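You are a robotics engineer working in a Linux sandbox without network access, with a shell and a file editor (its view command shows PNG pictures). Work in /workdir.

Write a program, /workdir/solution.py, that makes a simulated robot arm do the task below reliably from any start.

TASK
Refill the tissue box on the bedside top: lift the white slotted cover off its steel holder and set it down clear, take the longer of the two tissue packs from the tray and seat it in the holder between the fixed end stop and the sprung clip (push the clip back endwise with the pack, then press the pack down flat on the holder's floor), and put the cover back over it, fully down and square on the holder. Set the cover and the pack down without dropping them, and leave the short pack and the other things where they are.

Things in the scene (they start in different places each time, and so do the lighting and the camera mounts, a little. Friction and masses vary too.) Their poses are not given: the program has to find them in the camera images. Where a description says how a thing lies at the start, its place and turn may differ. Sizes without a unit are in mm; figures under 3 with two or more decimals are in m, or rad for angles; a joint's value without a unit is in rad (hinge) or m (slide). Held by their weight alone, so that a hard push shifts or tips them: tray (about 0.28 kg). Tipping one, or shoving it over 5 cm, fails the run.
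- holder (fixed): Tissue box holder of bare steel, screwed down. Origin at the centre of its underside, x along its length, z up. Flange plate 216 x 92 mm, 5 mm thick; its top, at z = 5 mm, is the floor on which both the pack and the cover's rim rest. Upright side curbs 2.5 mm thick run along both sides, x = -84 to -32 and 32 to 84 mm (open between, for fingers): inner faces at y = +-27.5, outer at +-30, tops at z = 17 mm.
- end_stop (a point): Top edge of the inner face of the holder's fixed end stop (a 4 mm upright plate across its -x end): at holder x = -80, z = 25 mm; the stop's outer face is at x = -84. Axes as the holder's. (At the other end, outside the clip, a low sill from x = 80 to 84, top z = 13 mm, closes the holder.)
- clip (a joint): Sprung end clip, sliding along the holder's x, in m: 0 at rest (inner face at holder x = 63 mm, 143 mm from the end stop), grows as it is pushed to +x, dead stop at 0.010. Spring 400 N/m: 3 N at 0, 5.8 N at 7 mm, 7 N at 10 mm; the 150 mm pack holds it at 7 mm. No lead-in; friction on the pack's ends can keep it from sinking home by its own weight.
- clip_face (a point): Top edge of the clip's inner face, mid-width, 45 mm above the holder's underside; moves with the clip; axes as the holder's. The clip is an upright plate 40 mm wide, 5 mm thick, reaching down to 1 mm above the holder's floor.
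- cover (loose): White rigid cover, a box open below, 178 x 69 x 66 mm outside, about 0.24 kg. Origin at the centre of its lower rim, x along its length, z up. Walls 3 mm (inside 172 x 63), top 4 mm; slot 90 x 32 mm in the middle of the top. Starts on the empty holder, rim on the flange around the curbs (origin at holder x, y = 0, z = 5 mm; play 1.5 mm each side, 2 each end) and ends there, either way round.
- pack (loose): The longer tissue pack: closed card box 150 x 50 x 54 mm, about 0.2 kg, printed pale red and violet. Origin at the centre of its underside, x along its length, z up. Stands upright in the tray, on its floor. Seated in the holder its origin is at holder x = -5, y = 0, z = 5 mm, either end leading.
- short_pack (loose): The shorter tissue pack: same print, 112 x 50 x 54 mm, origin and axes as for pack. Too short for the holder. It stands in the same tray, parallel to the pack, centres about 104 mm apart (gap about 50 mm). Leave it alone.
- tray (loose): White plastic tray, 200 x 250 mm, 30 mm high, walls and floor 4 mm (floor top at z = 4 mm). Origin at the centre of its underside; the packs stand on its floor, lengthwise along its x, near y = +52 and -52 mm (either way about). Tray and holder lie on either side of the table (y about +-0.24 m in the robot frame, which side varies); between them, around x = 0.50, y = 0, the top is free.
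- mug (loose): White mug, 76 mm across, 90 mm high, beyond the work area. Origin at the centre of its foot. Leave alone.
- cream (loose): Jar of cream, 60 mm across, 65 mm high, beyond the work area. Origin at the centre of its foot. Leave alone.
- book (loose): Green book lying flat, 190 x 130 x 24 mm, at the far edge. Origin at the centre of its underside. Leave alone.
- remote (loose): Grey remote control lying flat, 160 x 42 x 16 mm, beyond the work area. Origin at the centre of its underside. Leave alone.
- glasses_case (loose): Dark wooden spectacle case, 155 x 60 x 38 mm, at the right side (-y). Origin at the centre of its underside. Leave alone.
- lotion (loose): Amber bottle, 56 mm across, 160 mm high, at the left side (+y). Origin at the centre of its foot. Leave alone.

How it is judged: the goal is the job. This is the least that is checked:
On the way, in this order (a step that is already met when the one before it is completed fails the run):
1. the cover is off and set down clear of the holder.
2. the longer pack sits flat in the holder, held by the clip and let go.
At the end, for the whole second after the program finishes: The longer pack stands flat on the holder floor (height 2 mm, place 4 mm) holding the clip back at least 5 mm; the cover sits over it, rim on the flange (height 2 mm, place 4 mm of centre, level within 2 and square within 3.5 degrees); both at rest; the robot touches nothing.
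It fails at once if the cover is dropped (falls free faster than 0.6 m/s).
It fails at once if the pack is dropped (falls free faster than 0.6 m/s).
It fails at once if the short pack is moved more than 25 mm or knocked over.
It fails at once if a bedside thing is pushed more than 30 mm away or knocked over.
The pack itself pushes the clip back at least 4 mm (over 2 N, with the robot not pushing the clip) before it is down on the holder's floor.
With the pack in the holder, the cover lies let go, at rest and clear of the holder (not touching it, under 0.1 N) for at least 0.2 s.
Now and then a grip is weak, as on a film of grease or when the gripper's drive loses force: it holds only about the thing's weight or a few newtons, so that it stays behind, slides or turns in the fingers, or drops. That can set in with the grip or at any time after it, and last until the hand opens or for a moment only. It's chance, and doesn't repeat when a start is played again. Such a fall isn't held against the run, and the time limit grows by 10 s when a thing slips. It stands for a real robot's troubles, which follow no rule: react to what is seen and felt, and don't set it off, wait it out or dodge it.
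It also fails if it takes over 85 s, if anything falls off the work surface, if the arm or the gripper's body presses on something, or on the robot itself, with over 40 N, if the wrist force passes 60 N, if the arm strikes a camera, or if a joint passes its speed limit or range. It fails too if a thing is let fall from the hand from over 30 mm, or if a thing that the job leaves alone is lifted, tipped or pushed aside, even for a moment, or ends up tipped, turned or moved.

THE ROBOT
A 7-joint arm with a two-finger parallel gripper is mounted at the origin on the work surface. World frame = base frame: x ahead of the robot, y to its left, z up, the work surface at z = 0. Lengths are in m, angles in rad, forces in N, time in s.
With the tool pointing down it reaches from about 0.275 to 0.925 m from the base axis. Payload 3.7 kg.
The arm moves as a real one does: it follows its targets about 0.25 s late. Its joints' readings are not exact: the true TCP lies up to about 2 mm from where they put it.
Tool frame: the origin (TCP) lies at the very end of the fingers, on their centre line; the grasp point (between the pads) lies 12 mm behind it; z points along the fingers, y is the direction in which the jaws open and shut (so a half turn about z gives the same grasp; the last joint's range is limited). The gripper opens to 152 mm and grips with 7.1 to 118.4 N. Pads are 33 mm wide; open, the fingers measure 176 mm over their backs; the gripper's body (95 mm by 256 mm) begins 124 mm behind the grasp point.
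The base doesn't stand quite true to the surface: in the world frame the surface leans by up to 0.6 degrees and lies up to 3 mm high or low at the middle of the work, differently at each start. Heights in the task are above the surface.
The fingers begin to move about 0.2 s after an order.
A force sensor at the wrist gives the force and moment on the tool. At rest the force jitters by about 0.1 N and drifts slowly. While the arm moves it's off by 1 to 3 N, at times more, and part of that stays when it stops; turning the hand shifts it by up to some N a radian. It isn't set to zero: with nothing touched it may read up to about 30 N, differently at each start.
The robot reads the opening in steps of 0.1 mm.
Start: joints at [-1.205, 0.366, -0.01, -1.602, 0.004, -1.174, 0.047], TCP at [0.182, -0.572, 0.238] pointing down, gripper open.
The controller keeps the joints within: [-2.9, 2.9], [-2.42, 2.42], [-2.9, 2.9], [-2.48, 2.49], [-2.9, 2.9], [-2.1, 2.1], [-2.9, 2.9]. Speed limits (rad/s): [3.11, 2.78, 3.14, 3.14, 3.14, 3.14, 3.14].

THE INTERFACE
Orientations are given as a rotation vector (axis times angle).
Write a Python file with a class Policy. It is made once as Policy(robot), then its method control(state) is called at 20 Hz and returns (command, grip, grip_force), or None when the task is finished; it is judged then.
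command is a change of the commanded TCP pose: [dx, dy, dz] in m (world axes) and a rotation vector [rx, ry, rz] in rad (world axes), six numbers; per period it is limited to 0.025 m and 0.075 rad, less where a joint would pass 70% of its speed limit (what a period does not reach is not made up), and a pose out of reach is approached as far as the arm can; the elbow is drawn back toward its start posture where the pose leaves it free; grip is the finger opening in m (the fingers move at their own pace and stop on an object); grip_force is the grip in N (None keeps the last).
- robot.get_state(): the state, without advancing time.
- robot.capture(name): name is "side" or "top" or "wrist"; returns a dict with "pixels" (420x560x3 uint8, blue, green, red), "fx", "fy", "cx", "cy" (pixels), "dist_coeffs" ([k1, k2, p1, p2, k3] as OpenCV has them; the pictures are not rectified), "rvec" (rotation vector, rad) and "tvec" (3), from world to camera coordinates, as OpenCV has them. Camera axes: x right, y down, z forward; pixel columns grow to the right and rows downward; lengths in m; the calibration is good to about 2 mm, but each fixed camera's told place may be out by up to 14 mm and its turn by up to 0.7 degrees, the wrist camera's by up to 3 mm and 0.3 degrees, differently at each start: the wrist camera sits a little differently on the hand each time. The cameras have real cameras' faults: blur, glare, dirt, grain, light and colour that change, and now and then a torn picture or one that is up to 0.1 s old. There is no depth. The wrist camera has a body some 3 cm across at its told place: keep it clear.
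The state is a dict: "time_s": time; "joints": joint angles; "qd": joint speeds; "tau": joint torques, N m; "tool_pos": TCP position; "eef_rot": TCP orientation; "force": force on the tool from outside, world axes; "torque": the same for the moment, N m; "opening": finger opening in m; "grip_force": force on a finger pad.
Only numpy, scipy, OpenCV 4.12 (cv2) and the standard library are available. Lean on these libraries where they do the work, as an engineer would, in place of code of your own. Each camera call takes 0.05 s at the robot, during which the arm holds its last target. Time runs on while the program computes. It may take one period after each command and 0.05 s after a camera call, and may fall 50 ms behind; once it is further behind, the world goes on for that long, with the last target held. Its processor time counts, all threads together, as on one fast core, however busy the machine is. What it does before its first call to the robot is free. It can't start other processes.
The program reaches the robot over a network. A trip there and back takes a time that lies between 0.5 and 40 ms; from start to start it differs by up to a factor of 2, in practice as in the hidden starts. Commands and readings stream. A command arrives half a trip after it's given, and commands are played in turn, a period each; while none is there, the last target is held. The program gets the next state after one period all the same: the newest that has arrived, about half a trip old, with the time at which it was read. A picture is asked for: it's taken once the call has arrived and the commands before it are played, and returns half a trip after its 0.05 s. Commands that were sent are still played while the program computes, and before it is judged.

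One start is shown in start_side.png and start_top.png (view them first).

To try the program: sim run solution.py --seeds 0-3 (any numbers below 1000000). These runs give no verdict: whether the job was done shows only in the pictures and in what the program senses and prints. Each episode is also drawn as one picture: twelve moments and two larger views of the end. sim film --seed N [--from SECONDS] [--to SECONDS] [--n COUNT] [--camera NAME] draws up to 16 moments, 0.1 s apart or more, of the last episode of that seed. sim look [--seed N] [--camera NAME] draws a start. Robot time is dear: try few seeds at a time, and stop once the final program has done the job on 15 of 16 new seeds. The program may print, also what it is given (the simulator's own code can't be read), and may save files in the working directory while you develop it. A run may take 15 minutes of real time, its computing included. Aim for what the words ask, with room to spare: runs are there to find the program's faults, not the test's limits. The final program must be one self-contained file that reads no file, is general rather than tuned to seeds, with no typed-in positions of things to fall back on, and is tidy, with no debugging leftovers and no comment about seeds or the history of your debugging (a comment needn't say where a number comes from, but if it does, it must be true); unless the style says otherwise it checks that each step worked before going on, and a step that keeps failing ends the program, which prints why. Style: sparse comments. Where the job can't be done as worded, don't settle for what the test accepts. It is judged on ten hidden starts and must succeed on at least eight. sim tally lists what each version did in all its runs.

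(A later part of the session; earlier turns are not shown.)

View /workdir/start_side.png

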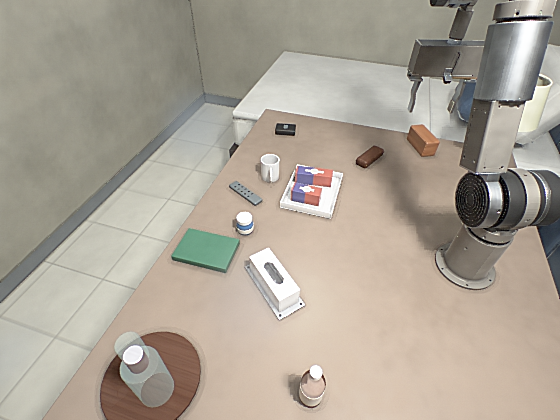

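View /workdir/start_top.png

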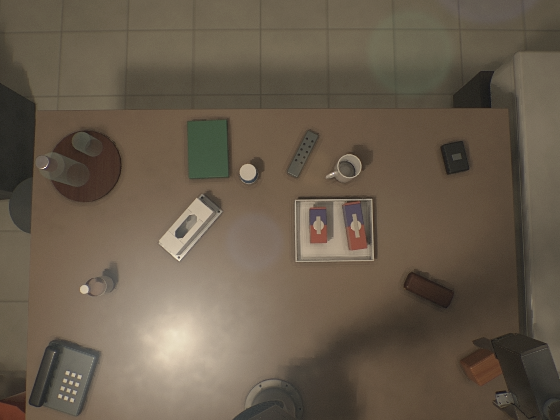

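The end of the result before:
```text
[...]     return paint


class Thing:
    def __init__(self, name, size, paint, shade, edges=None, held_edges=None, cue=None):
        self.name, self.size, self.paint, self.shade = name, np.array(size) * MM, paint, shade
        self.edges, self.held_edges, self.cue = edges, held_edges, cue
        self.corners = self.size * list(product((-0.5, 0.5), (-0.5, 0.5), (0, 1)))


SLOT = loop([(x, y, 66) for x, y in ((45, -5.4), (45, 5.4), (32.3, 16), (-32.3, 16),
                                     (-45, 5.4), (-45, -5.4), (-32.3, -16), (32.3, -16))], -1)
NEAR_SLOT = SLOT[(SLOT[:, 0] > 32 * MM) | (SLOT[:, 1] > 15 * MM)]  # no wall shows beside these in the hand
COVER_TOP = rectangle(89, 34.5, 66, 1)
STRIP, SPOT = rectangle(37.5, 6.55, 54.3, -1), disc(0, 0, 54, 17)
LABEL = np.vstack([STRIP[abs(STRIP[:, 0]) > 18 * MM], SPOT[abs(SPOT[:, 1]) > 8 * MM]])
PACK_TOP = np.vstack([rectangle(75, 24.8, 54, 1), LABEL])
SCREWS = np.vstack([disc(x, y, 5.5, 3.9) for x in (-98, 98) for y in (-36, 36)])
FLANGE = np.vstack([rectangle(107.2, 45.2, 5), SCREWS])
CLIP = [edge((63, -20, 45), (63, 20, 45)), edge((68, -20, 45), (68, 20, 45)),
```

```bash
cd /workdir && cat solution.py
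```

```bash
cd /workdir && sim tally | tail -40
```

```text
"""Refill the tissue box: cover off, long pack into the sprung holder, cover back on."""
from collections import deque
from copy import copy
from itertools import product

import cv2
import numpy as np
from numpy.linalg import inv, norm
from scipy.spatial.transform import Rotation

MM = 1e-3
DEG = np.pi / 180
PERIOD = 0.05
TRIES = 4

# The arm is all but rigid. A light grip lets a thing slide in the pads, which caps contact forces.
TOUCH_GRIP, PRESS_GRIP, CARRY_GRIP = 9.0, 13.0, 17.0
CONTACT_FORCE, PRESS_FORCE = 9.0, 15.0
RESPONSE = np.array([0, 0, 0.03, 0.14, 0.26, 0.22, 0.15, 0.09, 0.05, 0.035, 0.025])  # the arm's, period by period
SENSOR = np.array([0, 0, -0.26])  # in the tool frame

FREE_CENTRE = np.array([0.50, 0.0, 0.0])
FLOOR, CURB_TOP, STOP_TOP, CLIP_TOP = 5 * MM, 17 * MM, 25 * MM, 45 * MM
TOUCH_X, SEATED_X = -12 * MM, -5 * MM  # the pack's x in the holder as it meets the clip, and when seated
TRAY_FLOOR = 4 * MM
DOWN_PLAY = (CURB_TOP - FLOOR) / 2  # tells a thing on the holder's floor from one caught on its curbs
CARRY_HEIGHT = 80 * MM
GRIP_HEIGHT = 25 * MM  # of the fingertips on a thing; any lower and the gripper's body could meet the lotion bottle
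BODY_ROW = 280  # the gripper's body hides the wrist picture below this row


class Failure(Exception):
    pass


class Lost(Exception):
    pass


def pose(x=0.0, y=0.0, z=0.0, turn=(0, 0, 0)):
    T = np.eye(4)
    T[:3, :3] = cv2.Rodrigues(np.array(turn, float))[0]
    T[:3, 3] = x, y, z
    return T


def level(x, y, z, yaw):
    return pose(x, y, z, (0, 0, yaw))


def transform(T, points):
    return points @ T[:3, :3].T + T[:3, 3]


def turn_between(A, B):
    return Rotation.from_matrix(B[:3, :3] @ A[:3, :3].T).as_rotvec()


def displacement(A, B):
    return np.r_[(B - A)[:3, 3], turn_between(A, B)]


def displaced(T, change):
    return pose(*T[:3, 3] + change[:3], change[3:]) @ pose(*-T[:3, 3]) @ T


def yaw_of(T):
    return np.arctan2(T[1, 0], T[0, 0])


def bearing_of(T):
    return np.arctan2(T[1, 3], T[0, 3])


def tilt_of(T):
    return np.arccos(min(1.0, abs(T[2, 2])))


def at_height(T, z):
    return pose(z=z - T[2, 3]) @ T


def facing(T, yaw):
    """The pose of a thing that is alike both ways round, with its x nearest to yaw."""
    return T if np.cos(yaw_of(T) - yaw) >= 0 else T @ level(0, 0, 0, np.pi)


def gap_to(T, size, points):
    """Distance in plan from points to a rectangle, negative inside it."""
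    beyond = abs(transform(inv(T), points)[..., :2]) - np.array(size[:2]) / 2
    return norm(np.maximum(beyond, 0), axis=-1) + np.minimum(beyond.max(-1), 0)


# An edge model has rows (point, direction, sign). Sign +1: the thing's cue is
# stronger to the left of the edge, -1: to the right, 0: unknown. Sizes in mm.
def edge(a, b, sign=0):
    a, b = np.array(a, float), np.array(b, float)
    length = norm(b - a)
    along = (b - a) / length
    return np.array([[*(a + s * along) * MM, *along, sign] for s in np.linspace(2, length - 2, int(length / 2.5))])


def loop(corners, sign=0):
    return np.vstack([edge(a, b, sign) for a, b in zip(corners, corners[1:] + corners[:1])])


def rectangle(x, y, z, sign=0):
    return loop([(x, -y, z), (x, y, z), (-x, y, z), (-x, -y, z)], sign)


def disc(x, y, z, r):
    return np.array([[(x + r * np.cos(a)) * MM, (y + r * np.sin(a)) * MM, z * MM, -np.sin(a), np.cos(a), 0, -1]
                     for a in np.arange(0, 360, 8) * DEG])


def pad_edges(opening):
    parts = []
    for y in opening / MM * np.array([-0.5, 0.5]):
        back = y + 2.7 * np.sign(y)
        parts += [loop([(15.4, y, 0), (-15.4, y, 0), (-15.4, y, -44), (15.4, y, -44)]),
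                  edge((15.4, back, -44), (-15.4, back, -44))]
    return np.vstack(parts)


def whiteness(image):
    return np.minimum(image[..., 0], image[..., 1])


def chroma(image):
    log = np.log(image + 8)
    return log[..., ::2] - log[..., 1:2]


def magenta(image):
    return chroma(image).sum(-1)


def cover_print(x, y):
    x, y = abs(x), abs(y)
    slot = (x < 45) & (y < 16) & (x + y < 49)
    return np.where(slot, 0.0, np.where((x < 89) & (y < 34.5), 1.0, 0.3))


def tray_print(x, y):
    x, y = abs(x), abs(y)
    packs = (x < 66) & (abs(y - 52) < 27)
    return np.select([packs, (x < 94) & (y < 119), (x < 100) & (y < 125)], [0.3, 0.8, 1.0], 0.3)


def pack_print(half):
    def paint(x, y):
        label = (np.hypot(x, y) < 16) | ((abs(x) < half / 2) & (abs(y) < 6.5))
        inked = (abs(x) < half) & (abs(y) < 25) & ~label
        violet = (x > 0) & (x < 0.92 * half)
        return inked[..., None] * np.where(violet[..., None], [0.75, 0.15], [-0.1, 0.85])
    return paint


class Thing:
    def __init__(self, name, size, paint, shade, edges=None, held_edges=None, cue=None):
        self.name, self.size, self.paint, self.shade = name, np.array(size) * MM, paint, shade
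        self.edges, self.held_edges, self.cue = edges, held_edges, cue
        self.corners = self.size * list(product((-0.5, 0.5), (-0.5, 0.5), (0, 1)))


SLOT = loop([(x, y, 66) for x, y in ((45, -5.4), (45, 5.4), (32.3, 16), (-32.3, 16),
                                     (-45, 5.4), (-45, -5.4), (-32.3, -16), (32.3, -16))], -1)
NEAR_SLOT = SLOT[(SLOT[:, 0] > 32 * MM) | (SLOT[:, 1] > 15 * MM)]  # no wall shows beside these in the hand
COVER_TOP = rectangle(89, 34.5, 66, 1)
STRIP, SPOT = rectangle(37.5, 6.55, 54.3, -1), disc(0, 0, 54, 17)
LABEL = np.vstack([STRIP[abs(STRIP[:, 0]) > 18 * MM], SPOT[abs(SPOT[:, 1]) > 8 * MM]])
PACK_TOP = np.vstack([rectangle(75, 24.8, 54, 1), LABEL])
SCREWS = np.vstack([disc(x, y, 5.5, 3.9) for x in (-98, 98) for y in (-36, 36)])
FLANGE = np.vstack([rectangle(107.2, 45.2, 5), SCREWS])
CLIP = [edge((63, -20, 45), (63, 20, 45)), edge((68, -20, 45), (68, 20, 45)),
        np.vstack([edge((68, y + 2.2 * s, 12), (80, y + 2.2 * s, 12), s) for y in (-12, 12) for s in (-1, 1)])]

COVER = Thing("cover", (178, 69, 66), cover_print, whiteness,
              np.vstack([COVER_TOP, SLOT]), np.vstack([COVER_TOP, NEAR_SLOT]), whiteness)
PACK = Thing("pack", (150, 50, 54), pack_print(75), chroma, PACK_TOP, PACK_TOP, magenta)
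SHORT_PACK = Thing("short pack", (112, 50, 54), pack_print(56), chroma)
TRAY = Thing("tray", (200, 250, 30), tray_print, whiteness, rectangle(100, 125, 30, 1)[::3])
FINGER_OUTLINE = (0, 0), (7, 0), (13, 0), (21, -35)  # outward from the pad, and along the tool
HOLDER_SIZE = np.array([216, 92, 5]) * MM


class View:
    """The median of up to three pictures taken from one place."""

    def __init__(self, shots):
        shot = shots[len(shots) // 2]
        first, last = shots[0]["pixels"], shots[-1]["pixels"]
        median = np.clip(shot["pixels"], np.minimum(first, last), np.maximum(first, last))
        self.image = cv2.GaussianBlur(median.astype(np.float32), (0, 0), 0.7)
        self.focal, self.centre = np.array([shot["fx"], shot["fy"]]), np.array([shot["cx"], shot["cy"]])
        self.distortion = np.ravel(shot["dist_coeffs"])
        self.to_camera = pose(*np.ravel(shot["tvec"]), shot["rvec"])
        self.hidden = np.zeros(self.image.shape[:2], np.uint8)
        self.tool = None

    def from_hand(self):
        """The same view with the tool frame in place of the world."""
        view = copy(self)
        view.to_camera = self.to_camera @ self.tool
        return view

    def project(self, points):
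        # cv2.projectPoints also builds Jacobians, which is slow for whole maps.
        p = transform(self.to_camera, points)
        x, y = p[..., 0] / p[..., 2], p[..., 1] / p[..., 2]
        k1, k2, p1, p2, k3 = self.distortion
        r = np.minimum(x * x + y * y, 1.5)
        gain = 1 + r * (k1 + r * (k2 + r * k3))
        bent = np.stack([x * gain + 2 * p1 * x * y + p2 * (r + 2 * x * x),
                         y * gain + 2 * p2 * x * y + p1 * (r + 2 * y * y)], -1)
        return bent * self.focal + self.centre

    def sample(self, pixels):
        pixels = pixels.astype(np.float32)
        seen = cv2.remap(self.hidden, pixels, None, cv2.INTER_NEAREST, borderValue=1) == 0
        return cv2.remap(self.image, pixels, None, cv2.INTER_LINEAR, borderMode=cv2.BORDER_REPLICATE), seen

    def hide(self, points):
        hull = cv2.convexHull(self.project(points).round().astype(np.int32))
        cv2.fillConvexPoly(self.hidden, hull, 1)
        cv2.polylines(self.hidden, [hull], True, 1, 3)

    def search(self, thing, around, radius, yaws, res=2 * MM, avoid=()):
        """Pose and score of the best match of the thing's top, standing level at the height of `around`."""
        reach = (thing.size[:2] / 2 + 12 * MM) // res + 1
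        template = thing.paint(*np.meshgrid(*(np.arange(-n, n + 1) * res / MM for n in reach)))
        template = cv2.GaussianBlur(template.astype(np.float32), (0, 0), 0.7)
        n = int(radius / res + reach.max())
        x, y = np.meshgrid(*[np.arange(-n, n + 1) * res] * 2)
        plan, seen = self.sample(self.project(np.dstack([x, y, 0 * x + thing.size[2]]) + around))
        plan[~seen] = np.median(self.image[:BODY_ROW:8, ::8], (0, 1))
        plan = np.ascontiguousarray(thing.shade(plan))
        plan[::2, ::2] += 0.04 * np.ptp(plan)  # keeps featureless places from matching
        best, found = -1.0, level(*around, 0)
        for yaw in yaws:
            spin = cv2.getRotationMatrix2D((n, n), yaw / DEG, 1)
            turned = cv2.warpAffine(plan, spin, x.shape, borderMode=cv2.BORDER_REPLICATE)
            scores = cv2.matchTemplate(turned, template, cv2.TM_CCOEFF_NORMED)
            frame, origin = level(*around, yaw), n - reach
            allowed = cv2.circle(np.zeros(scores.shape, np.uint8), origin.astype(int), int(radius / res), 1, -1)
            for place, distance in avoid:
                at = origin + (inv(frame) @ place)[:2, 3] / res
                cv2.circle(allowed, at.astype(int), int(distance / res), 0, -1)
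            _, score, _, at = cv2.minMaxLoc(scores, allowed)
            if score > best:
                best, found = score, frame @ pose(*(at - origin) * res)
        return found, best

    def profiles(self, edges, T, cue, span):
        """Edge strength along each model point's normal in the picture."""
        at = self.project(transform(T, edges[:, :3]))
        along = self.project(transform(T, edges[:, :3] + edges[:, 3:6] * MM)) - at
        along /= norm(along, axis=1, keepdims=True)
        left = along[:, ::-1] * [1, -1]
        offsets = np.arange(-span - 0.5, span + 0.6, 0.5)
        line = at[:, None] + offsets[:, None] * left[:, None]
        colours, seen = self.sample(line)
        colours = (colours + sum(self.sample(line + s * along[:, None])[0] for s in (-1, 1))) / 3
        strength = norm(colours[:, 2:] - colours[:, :-2], axis=2)
        value = cue(colours)
        strength[(value[:, 2:] - value[:, :-2]) * edges[:, 6:] < 0] *= 0.25
        burnt_out = colours[:, abs(offsets) <= 1.5].min((1, 2)) > 240
        return strength * seen[:, 1:-1], offsets[1:-1], at, left, seen[:, len(offsets) // 2] & ~burnt_out

    def contrast(self, edges, T, cue=whiteness, span=0.5):
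        return np.sqrt(self.profiles(edges, T, cue, span)[0].max(1)).mean()

    def match(self, edges, T, cue, span):
        strength, offsets, at, left, seen = self.profiles(edges, T, cue, span)
        a, b, c = strength[:, :-2], strength[:, 1:-1], strength[:, 2:]
        offsets = offsets[1:-1]
        peaks = b * (b > a) * (b >= c) * (a > 0) * (c > 0)
        pick = np.arange(len(at)), np.argmax(np.sqrt(peaks) * np.exp(-(offsets / span) ** 2), axis=1)
        shift = offsets[pick[1]] + 0.25 * np.clip((c - a)[pick] / np.maximum((2 * b - a - c)[pick], 1e-6), -1, 1)
        return at + shift[:, None] * left, left, np.clip((peaks[pick] - 2) / 10, 0, 1) * seen, seen


def fit(views, edges, cue, guess, doubt, spans=(7, 5, 3, 2.5, 2, 2)):
    """Refine a pose on the pictures' edges; doubt is about the guess's own axes, in mm and degrees.

    A seventh unknown is how far bright parts bloom over their edges.
    Returns the pose and the share found of the lengthwise or the other edges, whichever is less.
    """
    doubt = np.array(doubt) * np.repeat([MM, DEG], 3)
    pivot = pose(z=edges[:, 2].mean())
    before, after = guess @ pivot, inv(pivot)
    bloom = 0.25 * np.tile(edges[:, 6], len(views))

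    def placed(u):
        return before @ pose(*u[:3] * doubt[:3], u[3:6] * doubt[3:]) @ after

    def pixels(u):
        points = transform(placed(u), edges[:, :3])
        return np.vstack([view.project(points) for view in views])

    u = np.zeros(7)
    for span in spans:
        matches = [view.match(edges, placed(u), cue, span) for view in views]
        target, normal, weight, seen = map(np.concatenate, zip(*matches))
        now = pixels(u)
        slopes = [((pixels(u + d) - now) * normal).sum(1) / 0.01 for d in 0.01 * np.eye(6, 7)]
        slope = np.column_stack(slopes + [bloom * (span <= 2)])
        miss = ((target - now) * normal).sum(1) - bloom * u[6]
        for _ in range(4):
            w = weight / (1 + (miss / (0.1 * span ** 2)) ** 2)
            step = np.linalg.solve(slope.T * w @ slope + np.eye(7), slope.T @ (w * miss) - u)
            u, miss = u + step, miss - slope @ step
    found = (abs(miss) < 0.9) & (weight > 0.1)
    lengthwise = np.tile(abs(edges[:, 3]) > 0.8, len(views))
    return placed(u), min(found[part & seen].sum() / max((part & seen).sum(), 12)
                          for part in (lengthwise, ~lengthwise))


def best_fit(views, edges, cue, guesses, doubt):
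    return max((fit(views, edges, cue, guess, doubt) for guess in guesses), key=lambda result: result[1])


def find_packs(view, around, radius, yaws, res):
    """Poses of the long and the short pack, and the long one's score."""
    options = []
    for first, second in ((PACK, SHORT_PACK), (SHORT_PACK, PACK)):
        found = {first: view.search(first, around, radius, yaws, res)}
        found[second] = view.search(second, around, radius, yaws, res, [(found[first][0], 60 * MM)])
        options.append(found)
    found = max(options, key=lambda f: f[PACK][1] + f[SHORT_PACK][1])
    return found[PACK][0], found[SHORT_PACK][0], found[PACK][1]


def fan(T, width, step, both_ways=False):
    return [yaw_of(T) + (a + b) * DEG for a in np.arange(-width, width + 0.1, step) for b in (0, 180)[:1 + both_ways]]


def find_screws(view, guess, end):
    """The holder's pose from the two screws at one end, which stand glare better than its outline, or None."""
    screws = SCREWS[end * SCREWS[:, 0] > 0]
    starts = [guess @ pose(x * MM, y * MM) for x, y in product(range(-10, 11, 2), repeat=2)]
    starts.sort(key=lambda T: -view.contrast(screws[::3], T, span=1))
    T, share = best_fit([view], screws, whiteness, starts[:3], (8, 8, 8, 0, 0, 4))
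    return T if share > 0.7 else None


def measure_in_hand(view, thing, expected):
    """The held thing's pose in the tool frame, or None. The pads leave it free only in x, z and pitch.

    One picture shows well whether it has moved but less well how, so the expected pose is kept while it fits.
< truncated lines 351-690 >
...ere[PACK])[:3, 3]
        lane = level(*(self.holder[:3, 3] - way / 2), np.arctan2(way[1], way[0])), (norm(way), 0.16)
        outline = np.array([(x, y, 0) for x in np.linspace(-0.5, 0.5, 7) for y in (-0.5, 0.5)]
                           + [(0, -0.9, 0), (0, 0.9, 0)]) * thing.size
        places = FREE_CENTRE + list(product(np.arange(-0.14, 0.07, 0.01), np.arange(-0.12, 0.125, 0.01), [0]))
        places[:, 2] = self.holder[2, 3]
        options = []
        for turn in np.arange(-90, 91, 15) * DEG:
            yaw = yaw_of(start) + turn
            points = places[:, None] + transform(level(0, 0, 0, yaw), outline)
            room = np.min([gap_to(*box, points).min(1) for box in boxes], axis=0)
            room = np.minimum(room, FREE_CENTRE[0] + 0.13 - points[..., 0].max(1))
            score = np.minimum(room, 35 * MM) - 0.03 * norm(places - start[:3, 3], axis=1) - 0.003 * abs(turn)
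            if thing is COVER:
                score += 0.15 * np.clip(gap_to(*lane, points).min(1), -0.05, 0.02)
                score -= 0.04 * abs(transform(inv(self.holder), places)[:, 1])  # carried endwise it is hard to topple
            if np.cos(yaw) > -0.3:
                options.append((score.max(), level(*places[score.argmax()], yaw)))
        return max(options, key=lambda option: option[0])[1]

    def plan_grasp(self, thing):
        """Hand pose and opening at which the fingers come down on nothing."""
        T = self.where[thing]
        _, pitch, yaw = Rotation.from_matrix(T[:3, :3]).as_euler("xyz")
        middle = transform(T, np.array([0, 0, 0.7 * thing.size[2]]))
        T = level(*middle, yaw) @ pose(turn=(0, pitch, 0)) @ pose(z=-0.7 * thing.size[2])
        for along, higher, margin in product((0, 15, -15, 30, -30, 45, -45), (0, 8, 12), (13, 9, 6)):
            hand = T @ pose(along * MM, 0, GRIP_HEIGHT + higher * MM, (np.pi, 0, 0))
            inner = thing.size[1] / 2 + margin * MM
            tips = transform(hand, np.array([(x * MM, side * (inner + y * MM), z * MM) for x, (y, z), side in
                                             product(range(-18, 19, 6), FINGER_OUTLINE, (-1, 1))]))
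            if not any(((gap_to(place, size, tips) < 3 * MM) & (tips[:, 2] < place[2, 3] + size[2] + 4 * MM)).any()
                       for place, size in self.obstacles(thing)):
                return hand, 2 * inner, inv(hand) @ T
        raise Failure(f"there is no room for the fingers beside the {thing.name}")

    # Handling

    def grasp(self, thing):
        hand, self.clear_opening, self.in_hand = self.plan_grasp(thing)
        self.opening, self.squeeze = self.clear_opening, TOUCH_GRIP
        yield from self.move(hand @ pose(z=-60 * MM), ramp=0.2)
        roomy = self.opening - thing.size[1] > 20 * MM and tilt_of(self.where[thing]) < 5 * DEG
        yield from self.settle(12 * MM if roomy else 3 * MM)
        yield from self.move(hand @ pose(z=1.5 * MM), 0.14 if roomy else 0.05, 0.2)
        yield from self.settle(3.5 * MM, 30 * MM)
        self.goal = hand @ pose(z=-MM)  # stops the arm creeping down on the thing
        self.opening, self.open_wrench = thing.size[1] - 15 * MM, self.rest_wrench()
        for _ in range(20):
            yield from self.tick()
            if self.state["opening"] < thing.size[1] + MM:
                break
        yield from self.tick()
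        self.held = thing
        view = self.look()
        may_lean = thing is COVER or tilt_of(self.where[thing]) > 2.5 * DEG
        if not -2 * MM < self.state["opening"] - thing.size[1] < (15 if may_lean else 2.5) * MM:
            raise Lost
        self.in_hand[::2, 3] = (inv(view.tool) @ hand @ self.in_hand)[::2, 3]
        marks = LABEL if thing is PACK else thing.held_edges
        seen, share = fit([view.from_hand()], marks, thing.cue, self.in_hand, (3, 0.05, 0, 0, 0, 0.05))
        if share > 0.5:
            self.in_hand = seen
        return view

    def check_hold(self, play=5 * MM):
        """Update the held thing's pose in the hand; returns whether it has stayed put, firmly held."""
        seen = measure_in_hand(self.look(count=1), self.held, self.in_hand)
        if seen is not self.in_hand:  # a single picture may be torn
            seen = measure_in_hand(self.look(), self.held, self.in_hand)
        if seen is None:
            return False
        change, self.in_hand = displacement(self.in_hand, seen), seen
        return norm(change[:3]) < play and norm(change[3:]) < 4 * DEG and self.grip_is_firm()

    def grip_is_firm(self):
        return max(self.grip_forces) > 0.8 * min(self.squeezes)

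    def hand_for(self, T):
        return T @ inv(self.in_hand)

    def lift(self):
        """Returns whether the thing has come up firmly held."""
        top = self.goal[2, 3] + max(CARRY_HEIGHT - (self.goal @ self.in_hand)[2, 3], 55 * MM)
        yield from self.move(pose(z=4 * MM) @ self.goal, 20 * MM, 0.1)
        self.squeeze = CARRY_GRIP
        for _ in self.move(at_height(self.goal, top), 0.14, 0.4):
            yield
            if not self.grip_is_firm():
                break
        yield from self.settle(10 * MM)
        return self.check_hold() and self.goal[2, 3] > top - MM

    def carry(self, T):
        yield from self.move(self.hand_for(at_height(T, CARRY_HEIGHT)), 0.35, 0.35)
        yield from self.settle(6 * MM)

    def set_down(self, T):
        thing, hand = self.held, self.hand_for(T)
        self.squeeze = TOUCH_GRIP
        rest = np.min(self.wrenches, axis=0)
        yield from self.move(pose(z=7 * MM) @ hand, 0.11, 0.45)
        yield from self.settle(5 * MM)
        yield from self.lower(max(hand[2, 3] - 12 * MM, T[2, 3] + 8 * MM), rest, 15 * MM)
        self.where[thing] = T
        yield from self.release()
        yield from self.locate(thing)

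    def put_back(self, origin=None):
        """Set the thing down for a new grip: where it stood, if that was flat, or else on a free spot."""
        thing = self.held
        self.say(f"setting the {thing.name} down to grip it anew")
        if origin is None or tilt_of(origin) > 2.5 * DEG or origin[2, 3] > self.holder[2, 3] + 13 * MM:
            origin = self.free_spot(thing, self.goal)
            yield from self.rise(self.hand_for(at_height(origin, CARRY_HEIGHT))[2, 3])
            yield from self.carry(origin)
        yield from self.set_down(origin)

    def attempt(self, step, thing):
        for _ in range(TRIES):
            try:
                if (yield from step()):
                    return
            except Lost:
                self.say(f"the {thing.name} is not properly in the hand")
                self.where[thing] = self.tools[0] @ self.in_hand
                self.held = self.corrector = None
                self.opening, self.squeeze = self.clear_opening, TOUCH_GRIP
                yield from self.move(at_height(self.goal, max(self.goal[2, 3], self.tool[2, 3]) + 15 * MM), ramp=0.05)
                self.where[thing] = yield from self.hunt(thing)
        raise Failure(f"{step.__name__.replace('_', ' ')} failed {TRIES} times")

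    # The job

    def refill(self):
        start = self.look()
        self.told_mount = start.to_camera @ self.tool
        self.survey()
        yield from self.find_holder(start)
        yield from self.attempt(self.removing_the_cover, COVER)
        self.say("the cover is off")
        yield from self.measure_holder()
        yield from self.measure_packs()
        yield from self.attempt(self.seating_the_pack, PACK)
        self.say("the pack is seated")
        yield from self.locate(COVER)
        yield from self.attempt(self.replacing_the_cover, COVER)
        self.say("the cover is back on")

    def cover_is_clear(self):
        cover = self.where[COVER]
        rim = transform(cover, COVER.size * list(product(np.linspace(-0.5, 0.5, 15), (-0.5, 0, 0.5), [0])))
        gaps = [gap_to(*box, rim).min() for box in ((self.holder, HOLDER_SIZE), (self.where[TRAY], TRAY.size))]
        return gaps[0] > 22 * MM and gaps[1] > -5 * MM and tilt_of(cover) < 3 * DEG

    def removing_the_cover(self):
        if self.cover_is_clear():
            return True
        origin = self.where[COVER]
        spot = self.free_spot(COVER, origin)
        view = yield from self.grasp(COVER)
        if self.seated_view is None:
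            view.hide(transform(view.tool @ self.in_hand, COVER.corners))
            self.seated_view = view
        if not (yield from self.lift()):
            yield from self.put_back(origin)
            return False
        yield from self.carry(spot)
        yield from self.set_down(spot)
        return self.cover_is_clear()

    def sits_at(self, thing, x, play, turn):
        T = facing(inv(self.holder) @ self.where[thing], 0)
        return (abs(T[:3, 3] - [x, 0, FLOOR]) < play).all() and norm(turn_between(np.eye(4), T)) < turn

    def pack_is_between_stops(self):
        return self.sits_at(PACK, self.clip_side * SEATED_X, (3.5 * MM, 4 * MM, 10 * MM), 5.5 * DEG)

    def cover_is_on(self):
        return self.sits_at(COVER, 0, (3.5 * MM, 3 * MM, DOWN_PLAY), 2.5 * DEG)

    def pack_place(self, x, z):
        return self.holder @ pose(self.clip_side * x, 0, z)

    def seating_the_pack(self):
        origin = self.where[PACK]
        caught = self.pack_is_between_stops()
        yield from self.grasp(PACK)
        if caught:
            self.corrector = self.contact_corrector
            inside = yield from self.press_pack(self.open_wrench)
        elif (yield from self.lift()):
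            yield from self.carry(self.pack_place(TOUCH_X - 20 * MM, 0))
            inside = yield from self.insert_pack()
        else:
            yield from self.put_back(origin)
            return False
        if not inside:
            yield from self.put_back()
            return False
        self.where[PACK] = self.pack_place(SEATED_X, FLOOR)
        yield from self.release()
        yield from self.locate(PACK)
        return self.pressed and self.pack_is_between_stops()

    def insert_pack(self):
        """Push the clip back with the pack's end, riding clear over the end stop, then press the pack down."""
        if not self.check_hold(2.5 * MM):
            return False
        yield from self.move(self.hand_for(self.pack_place(TOUCH_X - 13 * MM, CLIP_TOP + 2 * MM)), 0.06)
        yield from self.settle(4 * MM)
        rest = self.rest_wrench()
        if (yield from self.push_clip(rest)):
            yield from self.move(pose(z=-8.5 * MM) @ self.goal, 7 * MM, 0.1)
            yield from self.settle(0.8 * MM, axes=(1, 1, 0.2))
            if (yield from self.press_pack(rest)):
                return True
        else:
            self.say("the pack does not hold the clip back")
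        self.corrector = None
        yield from self.move(at_height(self.goal, self.hand_for(self.pack_place(0, CLIP_TOP - 5 * MM))[2, 3]), 0.04)
        yield from self.move(pose(*-15 * MM * self.clip_side * self.holder[:3, 0]) @ self.goal, 0.03)
        return False

    def spring_force(self, rest):
        """The clip's push, from the wrist's moment, which is far steadier than its force reading."""
        return self.clip_side * (self.wrenches[-1] - rest)[3:] @ self.holder[:3, 1] / norm(SENSOR)

    def push_clip(self, rest):
        """Returns whether the spring is felt and the grip has held."""
        def pack_x(tool):
            return self.clip_side * (inv(self.holder) @ tool @ self.in_hand)[0, 3]

        def strokes():
            yield from self.move(self.hand_for(self.pack_place(SEATED_X, STOP_TOP + 6.5 * MM)), 15 * MM, 0.05)
            x = SEATED_X + 2 * MM + 0.7 * np.clip(error or 0, -2.5 * MM, 2.5 * MM)
            yield from self.move(self.hand_for(self.pack_place(x, STOP_TOP + 3.5 * MM)), 15 * MM, 0.05)
            yield from self.settle(0.6 * MM, axes=(1, 1, 0.5), timeout=2.5)

        error = None
        for _ in strokes():
            yield
            if self.wrenches[-1][2] - rest[2] > CONTACT_FORCE or self.spring_force(rest) > 20:
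                return False
            if error is None and self.spring_force(rest) > 2:
                error = (pack_x(self.tools[-2]) + pack_x(self.tool)) / 2 - TOUCH_X
                self.corrector = self.contact_corrector
        return self.check_hold(1.5 * MM) and self.spring_force(rest) > 3.5

    def press_pack(self, rest):
        """Returns whether the pack is down between the stops; self.pressed tells if the floor was felt."""
        self.squeeze = PRESS_GRIP
        bottom = self.hand_for(self.pack_place(0, FLOOR - 7 * MM))[2, 3]
        self.pressed = yield from self.lower(bottom, rest, 10 * MM, PRESS_FORCE)
        for _ in range(3):
            yield from self.tick()
        self.corrector = None
        self.check_hold()
        if not self.is_down():
            self.say("the pack has not gone down flat")
        return self.is_down()

    def is_down(self):
        T = inv(self.holder) @ self.tool @ self.in_hand
        return T[2, 3] < FLOOR + DOWN_PLAY and tilt_of(T) < 2.5 * DEG

    def replacing_the_cover(self):
        if self.cover_is_on():
            return True
        origin = self.where[COVER]
        yield from self.grasp(COVER)
        if not (yield from self.lift()):
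            yield from self.put_back(origin)
            return False
        yield from self.carry(self.holder)
        if not (yield from self.lower_cover()):
            yield from self.put_back()
            return False
        yield from self.release()
        view = self.look()
        seen = measure_in_hand(view, COVER, inv(view.tool) @ self.where[COVER])
        if seen is not None:
            self.where[COVER] = view.tool @ seen
        yield from self.rise(0.12)
        if seen is None or not self.cover_is_on():
            yield from self.locate(COVER)
        return self.cover_is_on()

    def lower_cover(self):
        nudge = np.zeros(2)
        for _ in range(TRIES):
            self.check_hold()
            self.squeeze = TOUCH_GRIP
            yield from self.move(self.hand_for(self.holder @ pose(*nudge, STOP_TOP + 4 * MM)), 0.06)
            self.corrector = self.free_corrector
            yield from self.settle(0.7 * MM, 20 * MM, (1, 1, 0), 1.2)
            rest = self.rest_wrench()
            yield from self.lower(self.hand_for(self.holder)[2, 3] + FLOOR - 7 * MM, rest)
            contact = self.contact_point(rest, CURB_TOP)
            self.corrector = None
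            for _ in range(2):
                yield from self.tick()
            self.check_hold()
            if self.is_down():
                self.where[COVER] = self.tool @ self.in_hand
                return True
            self.say("the cover has caught on the holder")
            on_curb = abs(contact[1]) > 20 * MM and abs(contact[0]) < 70 * MM
            nudge[int(on_curb)] += 1.2 * MM * np.sign(contact[int(on_curb)])
            yield from self.move(pose(z=20 * MM) @ self.goal, 0.05)
            yield from self.settle(4 * MM)
        return False
```

```text
versions 1-7: 14 runs
version 8, inj_8.py: 1 runs, on seeds 8; peak wrist force 28 N, highest fall 6 mm, largest shift of a thing to be left alone 0 mm
version 9, inj_10.py: 1 runs, on seeds 10; peak wrist force 6 N, highest fall 30 mm, largest shift of a thing to be left alone 0 mm
version 10, inj_8.py: 1 runs, on seeds 8; peak wrist force 73 N, highest fall 34 mm, largest shift of a thing to be left alone 0 mm
version 11, inj_9.py: 1 runs, on seeds 9; peak wrist force 26 N, highest fall 50 mm, largest shift of a thing to be left alone 0 mm
version 12, inj_116.py: 1 runs, on seeds 116; peak wrist force 3 N, highest fall 0 mm, largest shift of a thing to be left alone 0 mm
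version 13, inj_120.py: 1 runs, on seeds 120; peak wrist force 16 N, highest fall 0 mm, largest shift of a thing to be left alone 0 mm
version 14, inj_103.py: 1 runs, on seeds 103; peak wrist force 28 N, highest fall 37 mm, largest shift of a thing to be left alone 0 mm
version 15, inj_11.py: 1 runs, on seeds 11; peak wrist force 60 N, highest fall 28 mm, largest shift of a thing to be left alone 0 mm
version 16, inj_120.py: 2 runs, on seeds 116,120; peak wrist force 29 N, highest fall 10 mm, largest shift of a thing to be left alone 0 mm
version 17, inj_120.py: 1 runs, on seeds 120; peak wrist force 26 N, highest fall 0 mm, largest shift of a thing to be left alone 0 mm
version 18, off2.py: 1 runs, on seeds 110; peak wrist force 31 N, highest fall 0 mm, largest shift of a thing to be left alone 0 mm
version 19, off1.py: 1 runs, on seeds 109; peak wrist force 28 N, highest fall 0 mm, largest shift of a thing to be left alone 0 mm
The program as it stands hasn't run.
```

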